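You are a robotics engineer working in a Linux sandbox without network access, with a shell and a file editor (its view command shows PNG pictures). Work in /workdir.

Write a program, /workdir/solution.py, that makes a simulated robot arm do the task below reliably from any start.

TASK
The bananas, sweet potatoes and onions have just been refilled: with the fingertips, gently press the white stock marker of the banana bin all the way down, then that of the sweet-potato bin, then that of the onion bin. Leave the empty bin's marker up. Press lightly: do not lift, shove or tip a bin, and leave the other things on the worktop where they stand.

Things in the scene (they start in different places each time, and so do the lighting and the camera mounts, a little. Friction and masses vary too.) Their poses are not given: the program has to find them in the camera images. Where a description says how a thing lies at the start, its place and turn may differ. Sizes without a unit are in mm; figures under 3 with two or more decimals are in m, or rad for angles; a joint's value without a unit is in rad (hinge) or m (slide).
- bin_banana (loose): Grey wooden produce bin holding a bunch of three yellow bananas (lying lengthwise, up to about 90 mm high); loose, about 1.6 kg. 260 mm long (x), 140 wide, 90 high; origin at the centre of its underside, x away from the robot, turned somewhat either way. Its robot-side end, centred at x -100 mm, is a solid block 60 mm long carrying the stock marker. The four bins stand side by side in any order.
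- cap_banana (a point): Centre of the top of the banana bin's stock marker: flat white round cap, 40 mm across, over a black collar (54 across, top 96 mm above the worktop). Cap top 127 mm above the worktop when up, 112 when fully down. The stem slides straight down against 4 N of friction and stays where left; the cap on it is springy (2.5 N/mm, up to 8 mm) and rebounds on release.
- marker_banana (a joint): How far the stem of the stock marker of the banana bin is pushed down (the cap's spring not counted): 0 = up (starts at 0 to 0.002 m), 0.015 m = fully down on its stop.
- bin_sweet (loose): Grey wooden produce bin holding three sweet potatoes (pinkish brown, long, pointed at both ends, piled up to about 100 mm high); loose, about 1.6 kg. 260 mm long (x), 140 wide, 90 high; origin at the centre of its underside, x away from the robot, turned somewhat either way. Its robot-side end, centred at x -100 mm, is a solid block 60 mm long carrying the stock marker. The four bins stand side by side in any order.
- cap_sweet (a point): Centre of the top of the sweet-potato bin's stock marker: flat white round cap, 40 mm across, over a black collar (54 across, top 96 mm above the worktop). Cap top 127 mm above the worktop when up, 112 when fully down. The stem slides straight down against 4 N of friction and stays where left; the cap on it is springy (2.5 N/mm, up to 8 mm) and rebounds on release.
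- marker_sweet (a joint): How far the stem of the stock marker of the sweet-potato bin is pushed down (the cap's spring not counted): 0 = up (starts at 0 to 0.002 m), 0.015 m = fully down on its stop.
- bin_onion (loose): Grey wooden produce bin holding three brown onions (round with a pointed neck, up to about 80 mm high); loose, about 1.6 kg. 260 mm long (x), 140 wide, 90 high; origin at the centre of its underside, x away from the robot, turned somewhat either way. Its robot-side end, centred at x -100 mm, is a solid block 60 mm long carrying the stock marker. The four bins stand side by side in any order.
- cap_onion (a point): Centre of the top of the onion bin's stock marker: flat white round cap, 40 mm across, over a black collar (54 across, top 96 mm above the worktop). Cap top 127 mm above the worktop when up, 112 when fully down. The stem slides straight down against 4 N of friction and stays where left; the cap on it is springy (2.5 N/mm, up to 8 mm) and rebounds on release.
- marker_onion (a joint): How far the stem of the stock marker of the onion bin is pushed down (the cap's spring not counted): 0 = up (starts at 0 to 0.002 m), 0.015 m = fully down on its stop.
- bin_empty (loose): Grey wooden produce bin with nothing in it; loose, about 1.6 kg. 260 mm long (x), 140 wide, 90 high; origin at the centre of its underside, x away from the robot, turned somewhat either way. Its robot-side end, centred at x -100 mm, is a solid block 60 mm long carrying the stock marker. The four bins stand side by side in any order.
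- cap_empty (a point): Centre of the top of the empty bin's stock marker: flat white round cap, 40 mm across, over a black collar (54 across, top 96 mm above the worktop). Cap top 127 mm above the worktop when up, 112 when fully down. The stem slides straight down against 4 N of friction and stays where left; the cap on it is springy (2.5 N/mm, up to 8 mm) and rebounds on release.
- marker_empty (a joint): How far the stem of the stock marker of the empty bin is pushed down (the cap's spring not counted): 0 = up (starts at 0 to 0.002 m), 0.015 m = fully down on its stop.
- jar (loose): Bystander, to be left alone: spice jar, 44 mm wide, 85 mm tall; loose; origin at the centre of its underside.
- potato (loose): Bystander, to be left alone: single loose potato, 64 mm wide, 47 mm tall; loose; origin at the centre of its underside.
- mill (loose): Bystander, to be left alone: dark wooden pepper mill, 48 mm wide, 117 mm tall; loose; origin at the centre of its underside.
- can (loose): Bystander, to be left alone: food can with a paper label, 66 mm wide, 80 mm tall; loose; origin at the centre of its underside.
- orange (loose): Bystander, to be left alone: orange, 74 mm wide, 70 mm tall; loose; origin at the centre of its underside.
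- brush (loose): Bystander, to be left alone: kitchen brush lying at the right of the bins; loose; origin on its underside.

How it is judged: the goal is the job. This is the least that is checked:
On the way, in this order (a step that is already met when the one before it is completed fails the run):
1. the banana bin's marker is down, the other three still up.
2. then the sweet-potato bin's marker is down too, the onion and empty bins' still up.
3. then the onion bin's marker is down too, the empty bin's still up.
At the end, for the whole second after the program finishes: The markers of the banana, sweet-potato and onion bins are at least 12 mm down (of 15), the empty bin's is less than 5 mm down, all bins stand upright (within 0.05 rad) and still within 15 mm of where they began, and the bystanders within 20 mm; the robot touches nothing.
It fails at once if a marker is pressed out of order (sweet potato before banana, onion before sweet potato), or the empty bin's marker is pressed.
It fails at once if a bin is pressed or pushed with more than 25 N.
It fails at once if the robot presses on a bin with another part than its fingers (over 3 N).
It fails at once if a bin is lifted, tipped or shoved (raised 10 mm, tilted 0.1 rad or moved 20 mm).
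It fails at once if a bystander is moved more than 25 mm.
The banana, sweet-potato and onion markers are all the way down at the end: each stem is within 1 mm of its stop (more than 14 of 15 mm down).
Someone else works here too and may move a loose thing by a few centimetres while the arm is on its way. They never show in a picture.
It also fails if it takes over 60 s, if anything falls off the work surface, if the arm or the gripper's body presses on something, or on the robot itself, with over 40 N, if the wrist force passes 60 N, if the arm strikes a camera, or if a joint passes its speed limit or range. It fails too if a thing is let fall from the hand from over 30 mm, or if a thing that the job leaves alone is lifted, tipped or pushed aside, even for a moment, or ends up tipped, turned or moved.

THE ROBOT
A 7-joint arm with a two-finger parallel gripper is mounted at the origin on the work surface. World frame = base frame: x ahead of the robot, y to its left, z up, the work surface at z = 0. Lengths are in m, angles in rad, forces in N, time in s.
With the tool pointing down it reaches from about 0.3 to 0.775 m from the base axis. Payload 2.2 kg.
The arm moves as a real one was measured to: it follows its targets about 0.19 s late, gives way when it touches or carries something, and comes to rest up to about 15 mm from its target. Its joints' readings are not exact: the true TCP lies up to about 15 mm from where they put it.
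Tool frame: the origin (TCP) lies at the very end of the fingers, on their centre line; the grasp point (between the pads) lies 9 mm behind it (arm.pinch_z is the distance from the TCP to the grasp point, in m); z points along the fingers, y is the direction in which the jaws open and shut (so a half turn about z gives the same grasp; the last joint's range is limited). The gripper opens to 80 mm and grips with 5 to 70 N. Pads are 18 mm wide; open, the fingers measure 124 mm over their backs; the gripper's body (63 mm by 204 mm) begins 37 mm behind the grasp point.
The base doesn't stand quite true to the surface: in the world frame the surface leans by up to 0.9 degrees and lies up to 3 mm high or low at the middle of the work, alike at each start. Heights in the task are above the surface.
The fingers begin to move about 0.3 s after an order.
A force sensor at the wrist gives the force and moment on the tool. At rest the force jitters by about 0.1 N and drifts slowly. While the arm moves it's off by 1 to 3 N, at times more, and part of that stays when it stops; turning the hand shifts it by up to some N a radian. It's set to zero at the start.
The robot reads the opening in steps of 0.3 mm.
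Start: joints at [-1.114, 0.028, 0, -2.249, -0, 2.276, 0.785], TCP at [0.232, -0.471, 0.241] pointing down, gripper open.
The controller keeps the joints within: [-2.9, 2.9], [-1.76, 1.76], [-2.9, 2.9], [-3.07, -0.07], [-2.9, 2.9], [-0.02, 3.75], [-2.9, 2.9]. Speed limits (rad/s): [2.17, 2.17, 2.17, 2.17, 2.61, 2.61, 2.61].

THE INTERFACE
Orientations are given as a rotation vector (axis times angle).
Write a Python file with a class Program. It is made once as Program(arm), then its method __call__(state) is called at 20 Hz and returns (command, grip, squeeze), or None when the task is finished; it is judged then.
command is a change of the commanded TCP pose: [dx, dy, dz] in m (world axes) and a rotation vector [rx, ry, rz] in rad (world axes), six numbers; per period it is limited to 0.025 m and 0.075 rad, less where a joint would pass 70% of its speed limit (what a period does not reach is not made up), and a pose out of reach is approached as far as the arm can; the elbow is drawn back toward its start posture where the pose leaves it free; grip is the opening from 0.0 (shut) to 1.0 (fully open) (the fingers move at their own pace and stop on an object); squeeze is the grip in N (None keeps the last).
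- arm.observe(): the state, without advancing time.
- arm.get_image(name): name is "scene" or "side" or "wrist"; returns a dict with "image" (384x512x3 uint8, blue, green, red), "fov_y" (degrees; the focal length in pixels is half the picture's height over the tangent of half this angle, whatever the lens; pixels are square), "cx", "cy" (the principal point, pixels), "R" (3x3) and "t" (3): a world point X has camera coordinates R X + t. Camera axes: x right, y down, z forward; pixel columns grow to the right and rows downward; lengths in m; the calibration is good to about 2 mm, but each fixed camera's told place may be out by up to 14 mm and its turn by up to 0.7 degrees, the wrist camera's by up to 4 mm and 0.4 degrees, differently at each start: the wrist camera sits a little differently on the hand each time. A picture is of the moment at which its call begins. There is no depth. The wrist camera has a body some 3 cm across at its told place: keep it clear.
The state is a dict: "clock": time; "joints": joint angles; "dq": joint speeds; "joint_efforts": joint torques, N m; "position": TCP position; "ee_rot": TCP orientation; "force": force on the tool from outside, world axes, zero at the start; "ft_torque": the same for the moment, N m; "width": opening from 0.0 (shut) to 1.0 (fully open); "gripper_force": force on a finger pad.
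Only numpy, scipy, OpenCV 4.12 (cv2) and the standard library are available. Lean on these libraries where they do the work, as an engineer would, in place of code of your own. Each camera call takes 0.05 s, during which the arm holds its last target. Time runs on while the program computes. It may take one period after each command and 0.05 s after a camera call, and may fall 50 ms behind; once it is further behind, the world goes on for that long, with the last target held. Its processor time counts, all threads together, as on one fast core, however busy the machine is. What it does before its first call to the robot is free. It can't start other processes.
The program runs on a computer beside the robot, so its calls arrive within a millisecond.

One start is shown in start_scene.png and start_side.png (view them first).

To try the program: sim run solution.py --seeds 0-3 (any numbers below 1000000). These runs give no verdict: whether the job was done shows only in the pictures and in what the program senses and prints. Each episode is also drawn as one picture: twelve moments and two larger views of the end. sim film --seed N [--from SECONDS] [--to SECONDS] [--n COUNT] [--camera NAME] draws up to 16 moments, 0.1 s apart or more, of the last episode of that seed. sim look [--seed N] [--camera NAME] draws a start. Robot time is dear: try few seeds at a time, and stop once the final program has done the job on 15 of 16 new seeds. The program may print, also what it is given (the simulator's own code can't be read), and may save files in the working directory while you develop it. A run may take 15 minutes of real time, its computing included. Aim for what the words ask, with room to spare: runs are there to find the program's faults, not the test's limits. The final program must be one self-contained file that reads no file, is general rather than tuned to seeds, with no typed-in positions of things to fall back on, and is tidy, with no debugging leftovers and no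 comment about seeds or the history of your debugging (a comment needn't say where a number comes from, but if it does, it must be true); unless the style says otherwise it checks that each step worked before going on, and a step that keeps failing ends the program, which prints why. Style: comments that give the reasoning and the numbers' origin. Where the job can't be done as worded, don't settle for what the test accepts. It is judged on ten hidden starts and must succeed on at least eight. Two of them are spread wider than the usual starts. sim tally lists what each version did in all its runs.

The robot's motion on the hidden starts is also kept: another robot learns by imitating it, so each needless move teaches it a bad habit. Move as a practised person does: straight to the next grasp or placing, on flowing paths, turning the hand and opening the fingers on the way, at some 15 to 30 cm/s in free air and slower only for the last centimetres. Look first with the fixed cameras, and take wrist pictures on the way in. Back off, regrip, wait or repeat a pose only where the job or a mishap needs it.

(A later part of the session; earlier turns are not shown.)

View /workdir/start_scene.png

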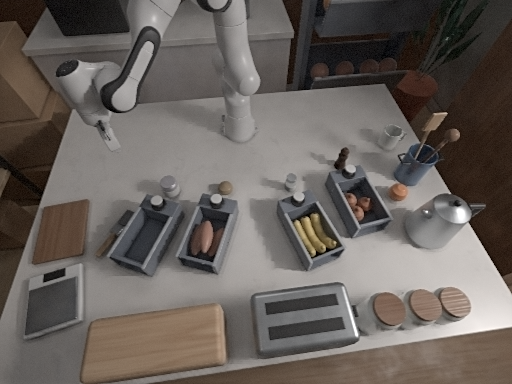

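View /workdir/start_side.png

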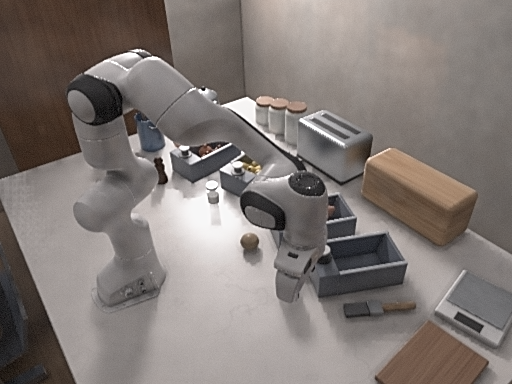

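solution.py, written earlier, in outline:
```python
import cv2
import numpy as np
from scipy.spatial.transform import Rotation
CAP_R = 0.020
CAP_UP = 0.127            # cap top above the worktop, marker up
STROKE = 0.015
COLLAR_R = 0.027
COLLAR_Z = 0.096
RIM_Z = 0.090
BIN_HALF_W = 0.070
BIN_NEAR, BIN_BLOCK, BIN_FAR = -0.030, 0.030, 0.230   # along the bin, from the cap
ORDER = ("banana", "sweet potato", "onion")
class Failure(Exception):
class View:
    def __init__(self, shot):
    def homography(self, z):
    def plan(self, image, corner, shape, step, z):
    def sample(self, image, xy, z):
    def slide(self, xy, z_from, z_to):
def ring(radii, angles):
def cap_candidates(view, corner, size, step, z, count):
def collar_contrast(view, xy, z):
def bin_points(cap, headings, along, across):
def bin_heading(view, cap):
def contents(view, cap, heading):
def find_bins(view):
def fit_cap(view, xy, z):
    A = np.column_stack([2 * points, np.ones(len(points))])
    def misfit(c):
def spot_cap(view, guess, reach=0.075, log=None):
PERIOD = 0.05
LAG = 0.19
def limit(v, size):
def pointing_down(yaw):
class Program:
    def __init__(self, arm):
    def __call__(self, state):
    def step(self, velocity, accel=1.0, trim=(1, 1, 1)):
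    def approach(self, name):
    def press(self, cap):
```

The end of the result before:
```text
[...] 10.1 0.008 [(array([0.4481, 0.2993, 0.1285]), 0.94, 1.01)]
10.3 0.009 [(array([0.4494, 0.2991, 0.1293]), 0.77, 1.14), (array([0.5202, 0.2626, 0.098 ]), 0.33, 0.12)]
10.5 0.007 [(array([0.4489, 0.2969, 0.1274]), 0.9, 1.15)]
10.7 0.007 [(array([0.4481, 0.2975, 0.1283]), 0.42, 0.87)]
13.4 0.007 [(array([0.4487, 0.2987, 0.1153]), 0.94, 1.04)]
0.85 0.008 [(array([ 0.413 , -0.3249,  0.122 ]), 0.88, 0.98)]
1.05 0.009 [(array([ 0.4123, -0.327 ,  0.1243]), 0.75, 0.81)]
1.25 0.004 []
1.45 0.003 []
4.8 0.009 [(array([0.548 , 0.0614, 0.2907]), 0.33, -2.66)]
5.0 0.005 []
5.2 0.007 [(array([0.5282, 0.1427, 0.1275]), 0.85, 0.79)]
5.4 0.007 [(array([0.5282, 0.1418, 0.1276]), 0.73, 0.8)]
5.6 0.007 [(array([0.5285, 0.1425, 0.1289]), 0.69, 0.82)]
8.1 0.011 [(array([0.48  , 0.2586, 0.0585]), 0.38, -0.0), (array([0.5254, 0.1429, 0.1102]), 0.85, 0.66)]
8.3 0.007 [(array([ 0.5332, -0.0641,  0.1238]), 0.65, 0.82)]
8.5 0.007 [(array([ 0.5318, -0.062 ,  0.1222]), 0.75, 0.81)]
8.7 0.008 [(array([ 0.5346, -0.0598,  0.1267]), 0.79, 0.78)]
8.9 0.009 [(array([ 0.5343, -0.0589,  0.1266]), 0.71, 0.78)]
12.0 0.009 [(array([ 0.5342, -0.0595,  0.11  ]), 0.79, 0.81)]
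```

```bash
cd /workdir; cat > t5.py <<'E'
from solution import *
import pickle,sys,time
np.set_printoptions(precision=4,suppress=True,linewidth=200)
G={'data/r1799216856_4172.pkl':[(.509,-.182,.127),(.413,-.364,.127),(.449,.298,.127)]}
ims=[]
for f,g in G.items():
    g=np.array(g)
    for n,st,im in pickle.load(open(f,'rb'))['im'][1:]:
        c=g[np.argmin(np.linalg.norm(g-st['position'],axis=1))];v=View(im)
        cs=cap_candidates(v,c[:2]-0.105,(0.21,0.21),0.002,c[2],4)
        print(round(st['clock'],2),((cs-c[:2])*1e3).round().tolist())
        angles = np.linspace(0, 2 * np.pi, 48, endpoint=False);radii = np.arange(0.008, 0.030, 0.00025)
        r=v.sample(v.grey,c[:2]+ring(radii,angles),c[2])
        ims.append(np.vstack([v.plan(v.grey,c[:2]-0.04,(240,240),0.08/240,c[2]),cv2.resize(r,(240,264),interpolation=0)]))
cv2.imwrite('pics/m.png',np.vstack([np.hstack(ims[:8]),np.hstack(ims[8:16])]))
E
python3 t5.py
```

View /workdir/pics/m.png

```text
1.4 [[69.0, -1.0], [61.0, -17.0], [3.0, 1.0], [51.0, 31.0]]
1.6 [[65.0, -11.0], [33.0, -77.0], [55.0, -33.0], [79.0, 73.0]]
1.8 [[73.0, -29.0], [63.0, -55.0], [45.0, -105.0], [-1.0, -1.0]]
2.0 [[79.0, -51.0], [65.0, -99.0], [1.0, -3.0], [83.0, 1.0]]
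2.2 [[-79.0, 9.0], [71.0, -75.0], [-57.0, 73.0], [-83.0, -77.0]]
4.55 [[77.0, -79.0], [51.0, 25.0], [77.0, -7.0], [13.0, 65.0]]
4.75 [[77.0, -59.0], [11.0, -81.0], [-105.0, 103.0], [-67.0, -59.0]]
4.95 [[69.0, -71.0], [-1.0, -3.0], [-47.0, 19.0], [-105.0, 13.0]]
5.15 [[59.0, -77.0], [-1.0, -1.0], [-105.0, -5.0], [-51.0, 3.0]]
5.35 [[57.0, -73.0], [-105.0, 49.0], [-85.0, -81.0], [-71.0, 79.0]]
9.9 [[13.0, 67.0], [-35.0, 63.0], [63.0, -49.0], [83.0, -105.0]]
10.1 [[39.0, 53.0], [27.0, 73.0], [103.0, -49.0], [-3.0, 3.0]]
10.3 [[71.0, 49.0], [3.0, -1.0], [103.0, 9.0], [63.0, -21.0]]
10.5 [[77.0, 65.0], [71.0, -75.0], [5.0, -1.0], [-91.0, -83.0]]
10.7 [[-61.0, -61.0], [77.0, 61.0], [59.0, -65.0], [5.0, -1.0]]
13.4 [[-79.0, -83.0], [75.0, 55.0], [77.0, -77.0], [7.0, 1.0]]
[ WARN:0@0.633] global loadsave.cpp:1063 imwrite_ Unsupported depth image for selected encoder is fallbacked to CV_8U.
```

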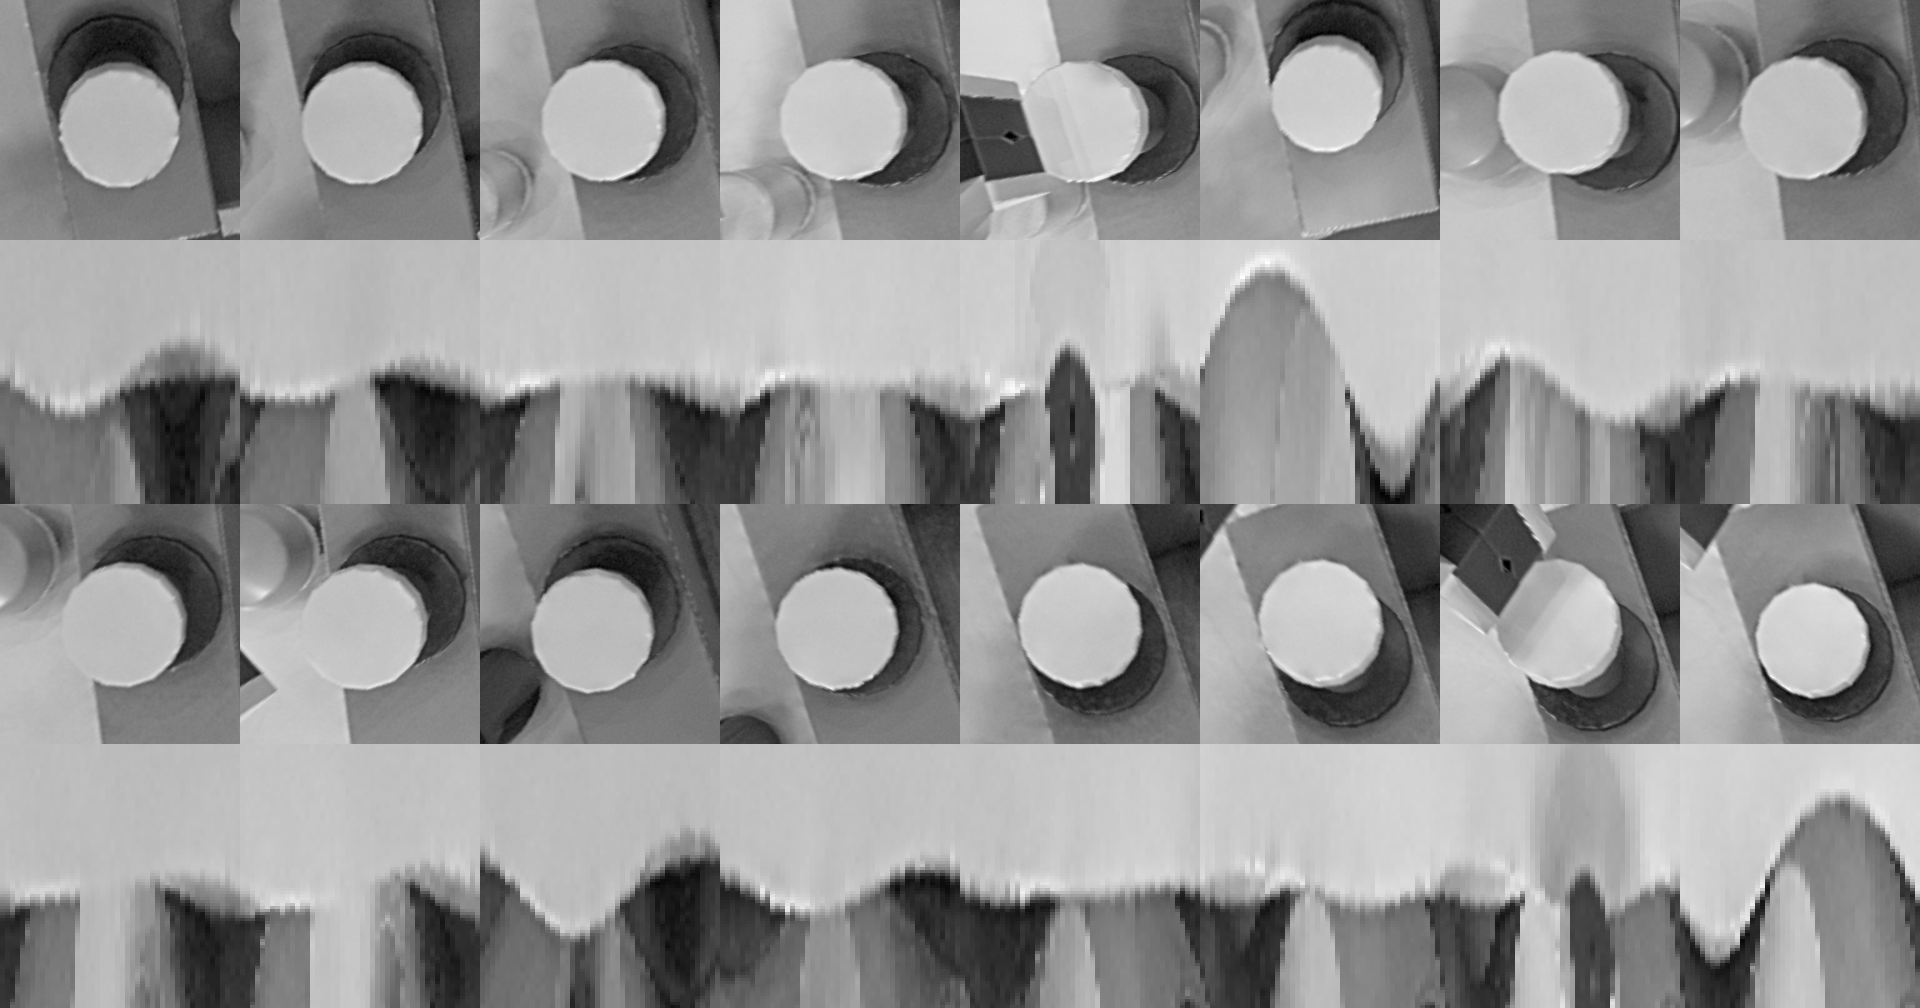

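```bash
cd /workdir; cat > id.py <<'E'
import pickle,glob,numpy as np
from scipy.optimize import least_squares
from scipy.signal import lfilter
np.set_printoptions(precision=1,suppress=True,linewidth=200,floatmode='fixed')
D=[]
for f in sorted(glob.glob('data/r*.pkl')):
    S=pickle.load(open(f,'rb'))['st'];g=lambda k:np.array([s[k] for s in S])
    t=g('clock');ts=np.append(t[1:]-0.05,t[-1]);T=np.arange(0,t[-1],0.01)
    u=g('sent')[np.clip(np.searchsorted(ts,T+1e-6)-1,0,None)]
    D.append((t,T,u,g('position'),g('force'),g('dq')))
def model(p,t,T,u):
    y=u-u[0]
    for tau in p[1:3]:
        a=np.exp(-0.01/tau);y=lfilter([1-a],[1,-a],y,axis=0)
    return np.array([np.interp(t-p[0],T,c) for c in (y+u[0]).T]).T
def res(p):
    r=[]
    for t,T,u,x,F,dq in D:
        e=x-model(p,t,T,u);ok=(F[:,2]<1.5)
        r.append(np.diff(e,axis=0)[ok[1:]].ravel())
    return np.concatenate(r)*1e3
p=least_squares(res,[0.05,0.08,0.06],bounds=(0.001,1)).x;print(p*1e3)
for t,T,u,x,F,dq in D[:1]:
    m=model(p,t,T,u);e=x-m
    for i in range(0,len(t),2): print('%.2f'%t[i],x[i]*1e3,e[i]*1e3,F[i],dq[i]*10)
E
python3 id.py
```

```text
[122.0  65.9  65.9]
0.00 [ 231.7 -471.5  242.0] [-2.0 -1.5  0.4] [0.0 0.0 0.0] [-0.0 -0.0  0.0  0.0  0.0  0.0  0.0]
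0.15 [ 231.7 -471.5  242.0] [-2.0 -1.5  0.4] [ 0.0 -0.0  0.0] [ 0.0  0.0  0.0 -0.0  0.0 -0.0 -0.0]
0.25 [ 233.0 -470.9  242.0] [-1.3 -1.3  0.5] [-0.7 -0.4 -0.5] [ 0.3 -0.0  0.4  0.0  0.0  0.0 -0.0]
0.35 [ 239.8 -467.0  241.6] [ 0.1 -1.5  1.1] [-1.4 -0.8  0.7] [ 1.1 -0.0  1.3 -0.3 -0.0 -0.0  0.0]
0.45 [ 254.8 -456.8  239.5] [ 2.2 -0.9  1.4] [-1.4 -0.8  0.5] [ 2.2 -0.0  2.2 -0.7 -0.0 -0.0 -0.0]
0.55 [ 276.5 -440.4  236.0] [5.2 1.3 1.5] [0.1 0.7 0.8] [ 3.1 -0.0  2.7 -1.0  0.0  0.6  0.0]
0.65 [ 301.1 -421.2  232.2] [8.2 4.0 1.9] [ 0.4  0.3 -0.7] [ 3.4  0.2  2.7 -1.0 -0.0  1.2  0.3]
0.75 [ 325.4 -401.6  227.0] [10.0  6.4  2.7] [ 0.7  0.9 -1.0] [ 3.4  0.9  2.5 -1.0 -0.0  2.1  0.5]
0.85 [ 348.3 -382.3  219.1] [10.1  8.3  3.5] [-0.1  0.1 -0.2] [ 3.3  1.7  2.3 -0.4 -0.0  2.0  0.4]
1.00 [ 378.2 -355.7  207.4] [ 7.9 10.5  1.9] [0.6 0.3 0.8] [ 2.7  1.6  1.5  0.0 -0.3  1.6  0.4]
1.15 [ 400.9 -334.8  194.9] [5.5 9.1 2.5] [ 0.6  0.8 -0.8] [ 2.4  2.3  0.9 -0.0 -0.7  2.2  0.7]
1.25 [ 410.5 -325.8  184.8] [4.5 8.2 2.4] [1.1 1.0 0.7] [ 1.7  2.6  0.1 -0.1 -1.0  2.9  0.5]
1.40 [ 417.1 -320.8  165.9] [2.2 5.8 2.5] [0.9 0.9 0.0] [ 0.2  2.8  0.0 -0.0 -0.8  2.7  0.1]
1.55 [ 417.4 -322.2  145.8] [0.5 3.2 1.7] [ 0.6  0.7 -0.3] [ 0.2  2.9 -0.7 -0.1 -0.6  2.6  0.0]
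1.65 [ 416.1 -323.8  134.6] [-0.8  2.0  0.2] [ 0.1  1.0 -0.5] [ 0.2  2.2 -0.7  0.0 -0.4  2.0  0.0]
1.75 [ 415.4 -324.8  127.1] [-0.6  2.1  0.1] [-0.1  2.1  3.2] [ 0.4  0.9 -0.4  0.0 -0.1  0.9  0.0]
1.85 [ 415.4 -324.8  125.2] [0.3 3.0 2.6] [-0.2  2.3  3.6] [ 0.6  0.1 -0.6  0.0  0.0  0.1  0.0]
1.95 [ 415.3 -324.8  125.0] [1.1 3.6 5.6] [-0.1  2.9  3.5] [ 0.6  0.0 -0.6 -0.0  0.0  0.1 -0.0]
2.05 [ 415.3 -324.8  124.5] [1.8 4.1 7.7] [0.2 3.3 4.0] [ 0.5  0.1 -0.5 -0.1 -0.0  0.4  0.0]
2.15 [ 415.3 -324.8  123.0] [2.4 4.5 8.8] [0.5 3.5 3.8] [ 0.5  0.3 -0.5 -0.1 -0.0  0.6 -0.0]
2.25 [ 415.3 -324.8  120.9] [3.1 4.9 9.2] [1.3 3.6 3.7] [ 0.5  0.5 -0.5 -0.1 -0.0  0.6 -0.0]
2.35 [ 415.3 -324.8  118.4] [3.7 5.4 9.2] [1.3 3.8 3.8] [ 0.5  0.6 -0.5 -0.1  0.0  0.7  0.0]
2.45 [ 415.3 -324.8  115.8] [4.4 5.8 9.1] [1.6 4.0 3.9] [ 0.5  0.6 -0.5 -0.0  0.0  0.6  0.0]
2.55 [ 415.3 -324.8  113.6] [5.0 6.2 9.4] [0.7 5.3 7.1] [ 0.4  0.2 -0.4 -0.0  0.0  0.3  0.0]
2.65 [ 415.3 -324.8  113.3] [ 5.7  6.6 11.6] [0.5 5.9 8.3] [ 0.4 -0.0 -0.4 -0.1 -0.0  0.1 -0.0]
2.75 [ 415.3 -324.8  113.0] [ 6.3  7.1 13.6] [0.9 6.0 8.8] [ 0.4  0.0 -0.4 -0.1  0.0  0.3 -0.0]
2.85 [ 415.3 -324.8  112.8] [ 6.9  7.5 15.2] [1.2 6.5 9.4] [ 0.3 -0.0 -0.3 -0.1 -0.0  0.3  0.0]
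2.95 [ 415.3 -324.8  112.6] [ 7.6  7.9 16.4] [1.1 6.8 9.7] [ 0.3  0.0 -0.3 -0.1  0.0  0.2  0.0]
3.05 [ 415.3 -324.8  112.4] [ 8.2  8.4 17.4] [ 1.3  7.0 10.3] [ 0.3  0.0 -0.3 -0.1 -0.0  0.2  0.0]
3.15 [ 415.2 -324.8  112.3] [ 8.8  8.8 17.9] [ 1.5  7.3 10.6] [ 0.2  0.0 -0.2 -0.0  0.0 -0.0  0.0]
3.25 [ 415.4 -325.1  113.1] [ 9.6  8.9 15.2] [-0.6  8.4  8.2] [ 0.1 -0.4 -0.2 -0.0 -0.0  0.0 -0.0]
3.35 [ 415.2 -327.1  116.4] [10.0  7.1  8.8] [0.3 1.5 0.8] [-0.0 -0.9 -0.4 -0.0 -0.0 -0.0 -0.3]
3.45 [ 414.0 -329.6  122.0] [8.7 1.2 0.8] [-0.3 -0.3 -0.5] [-0.0 -1.8 -0.0 -0.1  0.0 -1.9 -1.1]
3.55 [ 414.8 -325.2  132.4] [ 7.6 -5.1 -4.8] [-0.5 -1.2 -1.4] [ 1.4 -3.6  0.6 -0.9  0.0 -3.1 -0.9]
3.65 [ 420.8 -308.8  148.0] [ 9.8 -7.8 -6.4] [-0.2 -1.1 -1.4] [ 2.6 -5.2  1.9 -1.8  0.6 -3.5 -0.2]
3.75 [ 430.4 -281.7  165.3] [14.2 -5.3 -4.7] [ 2.0 -0.1  0.3] [ 3.6 -5.6  2.5 -2.5  0.9 -2.7 -0.0]
3.85 [ 439.3 -249.7  179.2] [17.4 -0.0 -1.7] [1.3 1.0 0.1] [ 3.9 -4.8  2.6 -3.0  0.9 -1.5 -0.0]
3.95 [ 445.5 -217.5  187.6] [17.8  4.5 -0.3] [-0.5  0.5 -1.2] [ 3.8 -3.7  2.3 -2.9  0.8 -0.5 -0.0]
4.05 [ 449.8 -187.1  191.3] [16.4  7.0 -0.8] [0.6 1.6 0.6] [ 3.7 -2.5  2.2 -2.5  0.6  0.0  0.0]
4.15 [ 453.4 -158.3  192.5] [14.5  7.7 -2.1] [0.7 0.4 0.5] [ 3.7 -1.7  2.1 -1.8  0.6 -0.0  0.0]
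4.25 [ 457.4 -130.1  193.0] [13.1  7.9 -3.2] [ 0.3 -0.1 -0.4] [ 3.9 -1.1  2.1 -1.0  0.5  0.0 -0.0]
4.35 [ 462.1 -101.9  193.7] [12.3  7.9 -3.7] [0.7 0.6 0.5] [ 4.0 -0.6  2.1 -0.4  0.4  0.0 -0.0]
4.45 [467.2 -73.5 194.6] [11.7  8.1 -3.8] [0.3 0.7 0.6] [ 4.1 -0.2  2.0 -0.0  0.2 -0.0 -0.0]
4.55 [471.0 -45.1 195.1] [ 9.6  8.3 -4.4] [1.7 1.1 0.7] [4.1 0.0 1.9 0.1 0.0 0.0 0.0]
4.65 [474.0 -17.2 196.1] [ 6.5  8.4 -4.3] [ 1.3  0.3 -0.0] [ 4.1  0.0  1.8  0.6  0.0 -0.3  0.0]
4.75 [477.3  10.2 199.1] [ 3.4  8.1 -2.2] [0.7 1.2 0.4] [ 4.0  0.3  1.6  1.4  0.0 -0.7  0.0]
4.90 [484.4  50.9 204.2] [0.1 7.9 2.0] [0.3 2.3 0.3] [ 3.7  1.5  1.3  2.5 -0.0 -0.8  0.6]
5.00 [489.5  74.4 206.0] [-1.2  8.6  3.6] [-0.5  0.2  0.7] [ 3.2  2.4  1.2  3.1 -1.0 -0.7  0.5]
5.15 [498.5 107.3 206.2] [-2.5  6.7  4.3] [-0.0  1.2  0.6] [ 2.8  3.0  0.4  3.2 -1.7 -0.4  1.1]
5.30 [510.3 133.5 201.5] [-3.7  4.5  5.7] [0.4 1.6 0.8] [ 2.6  4.5  0.0  3.7 -2.3 -0.0  1.7]
5.40 [516.2 145.4 193.3] [-5.0  3.9  5.1] [0.3 1.7 0.6] [ 1.9  4.6 -0.6  2.9 -2.5 -0.0  1.6]
5.55 [521.9 150.9 173.4] [-6.9  0.7  3.9] [0.9 1.6 0.4] [ 1.2  4.0 -1.5  1.3 -1.6  1.6  0.6]
5.70 [526.6 148.9 151.4] [-5.8 -2.8  1.2] [ 0.4  0.9 -0.9] [ 1.1  3.3 -1.7  0.5 -1.0  2.2  0.2]
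5.80 [528.0 147.4 139.8] [-5.7 -3.9 -1.2] [ 0.6  1.1 -0.8] [ 0.9  2.2 -1.4  0.5 -0.5  1.4  0.0]
5.90 [529.2 146.4 132.8] [-5.4 -4.1 -1.9] [ 0.1  1.4 -0.6] [ 1.0  1.2 -1.3  0.4 -0.0  0.7  0.0]
6.00 [530.1 145.8 129.5] [-4.9 -3.6 -1.3] [-1.5  1.5  1.6] [ 1.1  0.4 -1.1  0.2  0.0  0.2 -0.0]
6.10 [530.1 145.8 128.7] [-5.0 -2.7  0.9] [-2.4  1.3  3.7] [ 1.1 -0.0 -1.1  0.0 -0.0  0.0 -0.0]
6.20 [530.1 145.8 128.2] [-4.9 -1.9  3.0] [-2.5  1.9  3.8] [ 1.2  0.0 -1.1  0.0  0.0  0.1  0.0]
6.30 [530.1 145.8 127.8] [-4.6 -1.2  5.1] [-2.8  2.0  3.5] [ 1.1  0.0 -1.1  0.0  0.0  0.1  0.0]
6.40 [530.1 145.8 127.0] [-4.3 -0.6  6.9] [-3.3  2.3  4.0] [ 1.1  0.2 -1.0  0.0  0.0  0.2 -0.0]
6.50 [530.1 145.8 125.5] [-4.0  0.1  7.8] [-3.2  2.4  3.9] [ 1.0  0.4 -1.0 -0.0  0.0  0.4  0.0]
6.60 [530.1 145.8 123.2] [-3.7  0.7  8.0] [-3.0  3.0  3.8] [ 0.9  0.4 -0.9 -0.1 -0.0  0.6 -0.0]
6.70 [530.2 145.8 120.6] [-3.3  1.4  8.0] [-3.3  2.8  4.2] [ 0.9  0.5 -0.9 -0.1  0.1  0.7 -0.0]
6.80 [530.2 145.7 118.0] [-2.9  2.0  7.8] [-2.8  3.6  3.4] [ 0.9  0.5 -0.9 -0.1 -0.0  0.7 -0.0]
6.90 [530.3 145.7 115.5] [-2.5  2.6  7.8] [-2.5  3.7  3.7] [ 0.8  0.5 -0.8 -0.1 -0.0  0.7 -0.0]
7.00 [530.4 145.6 113.1] [-2.0  3.1  7.9] [-3.0  4.0  5.7] [ 0.8  0.3 -0.8 -0.1  0.1  0.6 -0.0]
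7.10 [530.4 145.6 112.1] [-1.7  3.8  9.4] [-4.3  3.4  8.3] [ 0.7 -0.0 -0.7 -0.0  0.2  0.1 -0.0]
7.20 [530.4 145.6 111.8] [-1.3  4.4 11.5] [-4.5  3.7  9.0] [ 0.7 -0.0 -0.7 -0.1  0.3  0.2  0.0]
7.30 [530.4 145.7 111.4] [-0.9  5.1 13.0] [-4.6  3.7  9.5] [ 0.7  0.0 -0.6 -0.1  0.3  0.2  0.0]
7.40 [530.4 145.7 111.2] [-0.5  5.7 13.7] [-4.2  3.7 10.1] [ 0.5 -0.0 -0.5 -0.0  0.4 -0.0 -0.0]
7.50 [530.8 145.7 112.6] [ 0.3  6.3 11.8] [-4.9  3.3  7.0] [ 0.3 -0.6 -0.4 -0.1  0.8 -0.0 -0.5]
7.60 [532.5 144.4 116.5] [2.3 5.7 6.0] [-0.1  2.0 -0.5] [ 0.0 -0.9 -0.7 -0.0  0.7 -0.0 -1.0]
7.70 [535.6 138.6 123.0] [ 5.8  2.4 -1.0] [ 0.3  1.5 -0.6] [-0.0 -1.9 -1.4  0.0  1.3 -1.5 -1.2]
7.80 [538.0 127.5 134.5] [ 8.4 -0.2 -5.3] [-0.4  2.0  0.1] [-0.4 -3.3 -2.0  0.0  1.7 -3.2 -1.1]
7.90 [540.8 109.3 151.6] [11.0 -1.9 -5.5] [ 0.0  2.4 -0.2] [-1.5 -4.2 -2.4  0.0  1.6 -4.0 -1.2]
8.00 [543.7  83.4 170.9] [13.5 -4.7 -2.9] [0.1 2.3 0.9] [-2.4 -4.2 -2.7 -0.1  1.3 -3.6 -1.3]
8.10 [545.1  53.4 187.3] [14.6 -8.7  0.3] [-0.0  1.4  1.4] [-2.7 -3.3 -2.8 -0.5  0.9 -2.3 -1.2]
8.25 [543.8  10.1 200.5] [ 12.8 -13.2   2.0] [-0.3  0.8  0.6] [-2.3 -1.4 -2.1 -0.7  0.6 -0.6 -0.7]
8.40 [540.8 -25.9 203.5] [ 10.3 -12.9  -0.4] [ 0.9 -0.3  0.6] [-2.1 -0.3 -1.9 -0.2  0.3 -0.1 -0.6]
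8.50 [537.9 -44.4 202.2] [  8.4 -12.5  -2.0] [1.2 0.8 0.5] [-1.6 -0.0 -1.6 -0.8  0.3 -0.0  0.0]
8.65 [528.4 -65.3 193.6] [ 2.2 -9.0  0.8] [-0.3 -0.3  0.3] [-1.1  0.6 -0.6 -1.2  0.3  1.3 -0.3]
8.80 [525.1 -70.1 177.9] [-0.2 -5.5  3.0] [ 0.4  0.6 -0.1] [ 0.0  2.2  0.1 -1.0  0.2  3.0 -0.0]
8.90 [524.6 -69.4 164.7] [-1.0 -3.9  1.9] [ 0.0  0.5 -0.1] [-0.0  2.7  0.1 -0.6  0.2  3.4  0.0]
9.05 [524.8 -67.8 145.0] [-1.7 -3.4  0.4] [ 1.0  0.8 -0.9] [ 0.0  2.3  0.2 -0.0  0.1  1.9  0.0]
9.15 [524.9 -66.6 136.5] [-2.0 -3.4 -1.3] [ 0.6  0.8 -0.1] [-0.0  1.4  0.3 -0.0  0.0  1.3 -0.0]
9.25 [525.1 -65.2 131.7] [-2.4 -3.4 -1.2] [ 0.8  1.1 -0.2] [0.0 0.7 0.2 0.0 0.0 0.7 0.0]
9.35 [525.4 -63.9 129.3] [-3.0 -3.5 -0.2] [ 0.3  0.8 -0.1] [ 0.0  0.4  0.2  0.0  0.0  0.5 -0.0]
9.45 [525.7 -63.2 128.1] [-4.0 -4.1  1.4] [-1.0 -0.2  2.2] [-0.0  0.1 -0.0 -0.0  0.0  0.1  0.0]
9.55 [525.7 -63.2 127.8] [-5.3 -5.3  3.7] [-1.4 -0.3  2.9] [-0.0  0.1  0.0 -0.0  0.0  0.0 -0.0]
9.65 [525.8 -63.1 127.4] [-6.6 -6.3  5.8] [-2.1 -0.8  3.8] [ 0.0  0.2 -0.0  0.0  0.0  0.1  0.0]
9.75 [525.8 -63.1 126.3] [-7.9 -7.1  7.2] [-2.8 -1.0  4.3] [-0.0  0.4 -0.0  0.1 -0.0  0.2  0.0]
9.85 [525.9 -63.0 124.3] [-9.1 -7.9  7.8] [-3.3 -1.2  4.2] [ 0.0  0.6  0.1  0.2 -0.0  0.3 -0.0]
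9.95 [526.6 -62.7 122.0] [-9.8 -8.4  7.9] [-3.3 -1.3  3.8] [ 0.0  0.7  0.1  0.3  0.0  0.4 -0.0]
10.05 [527.8 -62.0 119.5] [-9.8 -8.6  7.9] [-2.5 -0.9  4.3] [ 0.0  0.8  0.2  0.4  0.0  0.5 -0.0]
10.15 [529.1 -61.3 117.0] [-9.7 -8.6  7.9] [-2.6 -1.2  4.4] [ 0.0  0.8  0.1  0.4 -0.0  0.4  0.1]
10.25 [530.3 -60.6 114.4] [-9.6 -8.7  7.9] [-2.6 -1.3  4.0] [ 0.0  0.8  0.1  0.4 -0.0  0.4  0.1]
10.35 [530.7 -60.4 112.2] [-10.1  -9.1   8.2] [-5.3 -1.8  8.0] [-0.0  0.3  0.0  0.2 -0.0 -0.0  0.1]
10.45 [530.7 -60.4 111.9] [-10.7  -9.5  10.4] [-5.9 -1.2  9.1] [-0.0  0.0  0.0 -0.0 -0.0  0.0  0.0]
10.55 [530.7 -60.4 111.9] [-11.1  -9.9  12.5] [-5.7 -1.4  9.0] [-0.0 -0.0  0.0  0.0  0.0  0.0  0.0]
10.65 [530.7 -60.4 111.8] [-11.5 -10.2  14.0] [-5.8 -1.6  9.4] [-0.0  0.0 -0.0  0.0 -0.0  0.1  0.1]
10.75 [530.7 -60.4 111.5] [-11.8 -10.5  15.0] [-6.0 -1.7  9.8] [-0.0  0.1 -0.0  0.0 -0.0  0.1  0.1]
10.85 [530.7 -60.3 111.3] [-12.1 -10.8  15.9] [-6.5 -1.8 10.5] [-0.0  0.0 -0.0 -0.0  0.0  0.0  0.0]
10.95 [530.8 -60.3 111.3] [-12.3 -11.0  16.5] [-7.1 -1.5 10.5] [ 0.0 -0.0  0.0  0.0  0.0  0.0  0.0]
11.05 [531.9 -59.9 112.1] [-11.5 -10.8  13.9] [-7.3 -0.9  8.3] [ 0.0 -0.1  0.2  0.3  0.0  0.0  0.2]
11.15 [535.3 -58.6 115.4] [-8.4 -9.8  7.6] [-0.6  0.1 -0.1] [ 0.1 -0.2  0.4  0.9  0.0  0.0  0.2]
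11.25 [541.6 -55.7 121.3] [-2.3 -7.2  0.9] [ 0.9  1.1 -0.4] [ 0.3 -0.6  0.4  1.3 -0.0 -1.2  0.3]
11.35 [545.8 -53.3 130.9] [ 2.0 -4.9 -4.0] [ 1.1  1.8 -0.8] [ 0.2 -1.8  0.1  1.1  0.0 -2.9  0.2]
11.45 [547.8 -52.7 143.8] [ 4.7 -4.1 -5.2] [ 0.9  0.7 -0.1] [ 0.0 -2.5  0.0  0.5 -0.0 -2.7  0.0]
11.55 [548.0 -52.7 156.0] [ 5.8 -3.9 -3.5] [0.5 0.7 0.9] [-0.0 -2.3 -0.0 -0.0 -0.0 -2.0 -0.0]
11.65 [547.6 -52.7 164.8] [ 6.5 -3.4 -1.6] [0.4 0.4 0.5] [ 0.0 -1.5  0.0 -0.0  0.0 -1.2  0.0]
11.75 [547.3 -52.7 169.8] [ 7.4 -2.9 -0.8] [0.6 1.0 0.4] [-0.0 -0.7 -0.0  0.0 -0.0 -0.7 -0.0]
11.85 [546.8 -52.7 171.7] [ 8.4 -2.2 -1.5] [0.4 0.7 0.5] [ 0.0 -0.3 -0.0 -0.2  0.0 -0.1 -0.0]
11.95 [545.6 -52.6 171.8] [ 9.0 -1.5 -2.8] [0.5 0.6 0.1] [ 0.0 -0.2  0.0 -0.4  0.0  0.0  0.0]
```

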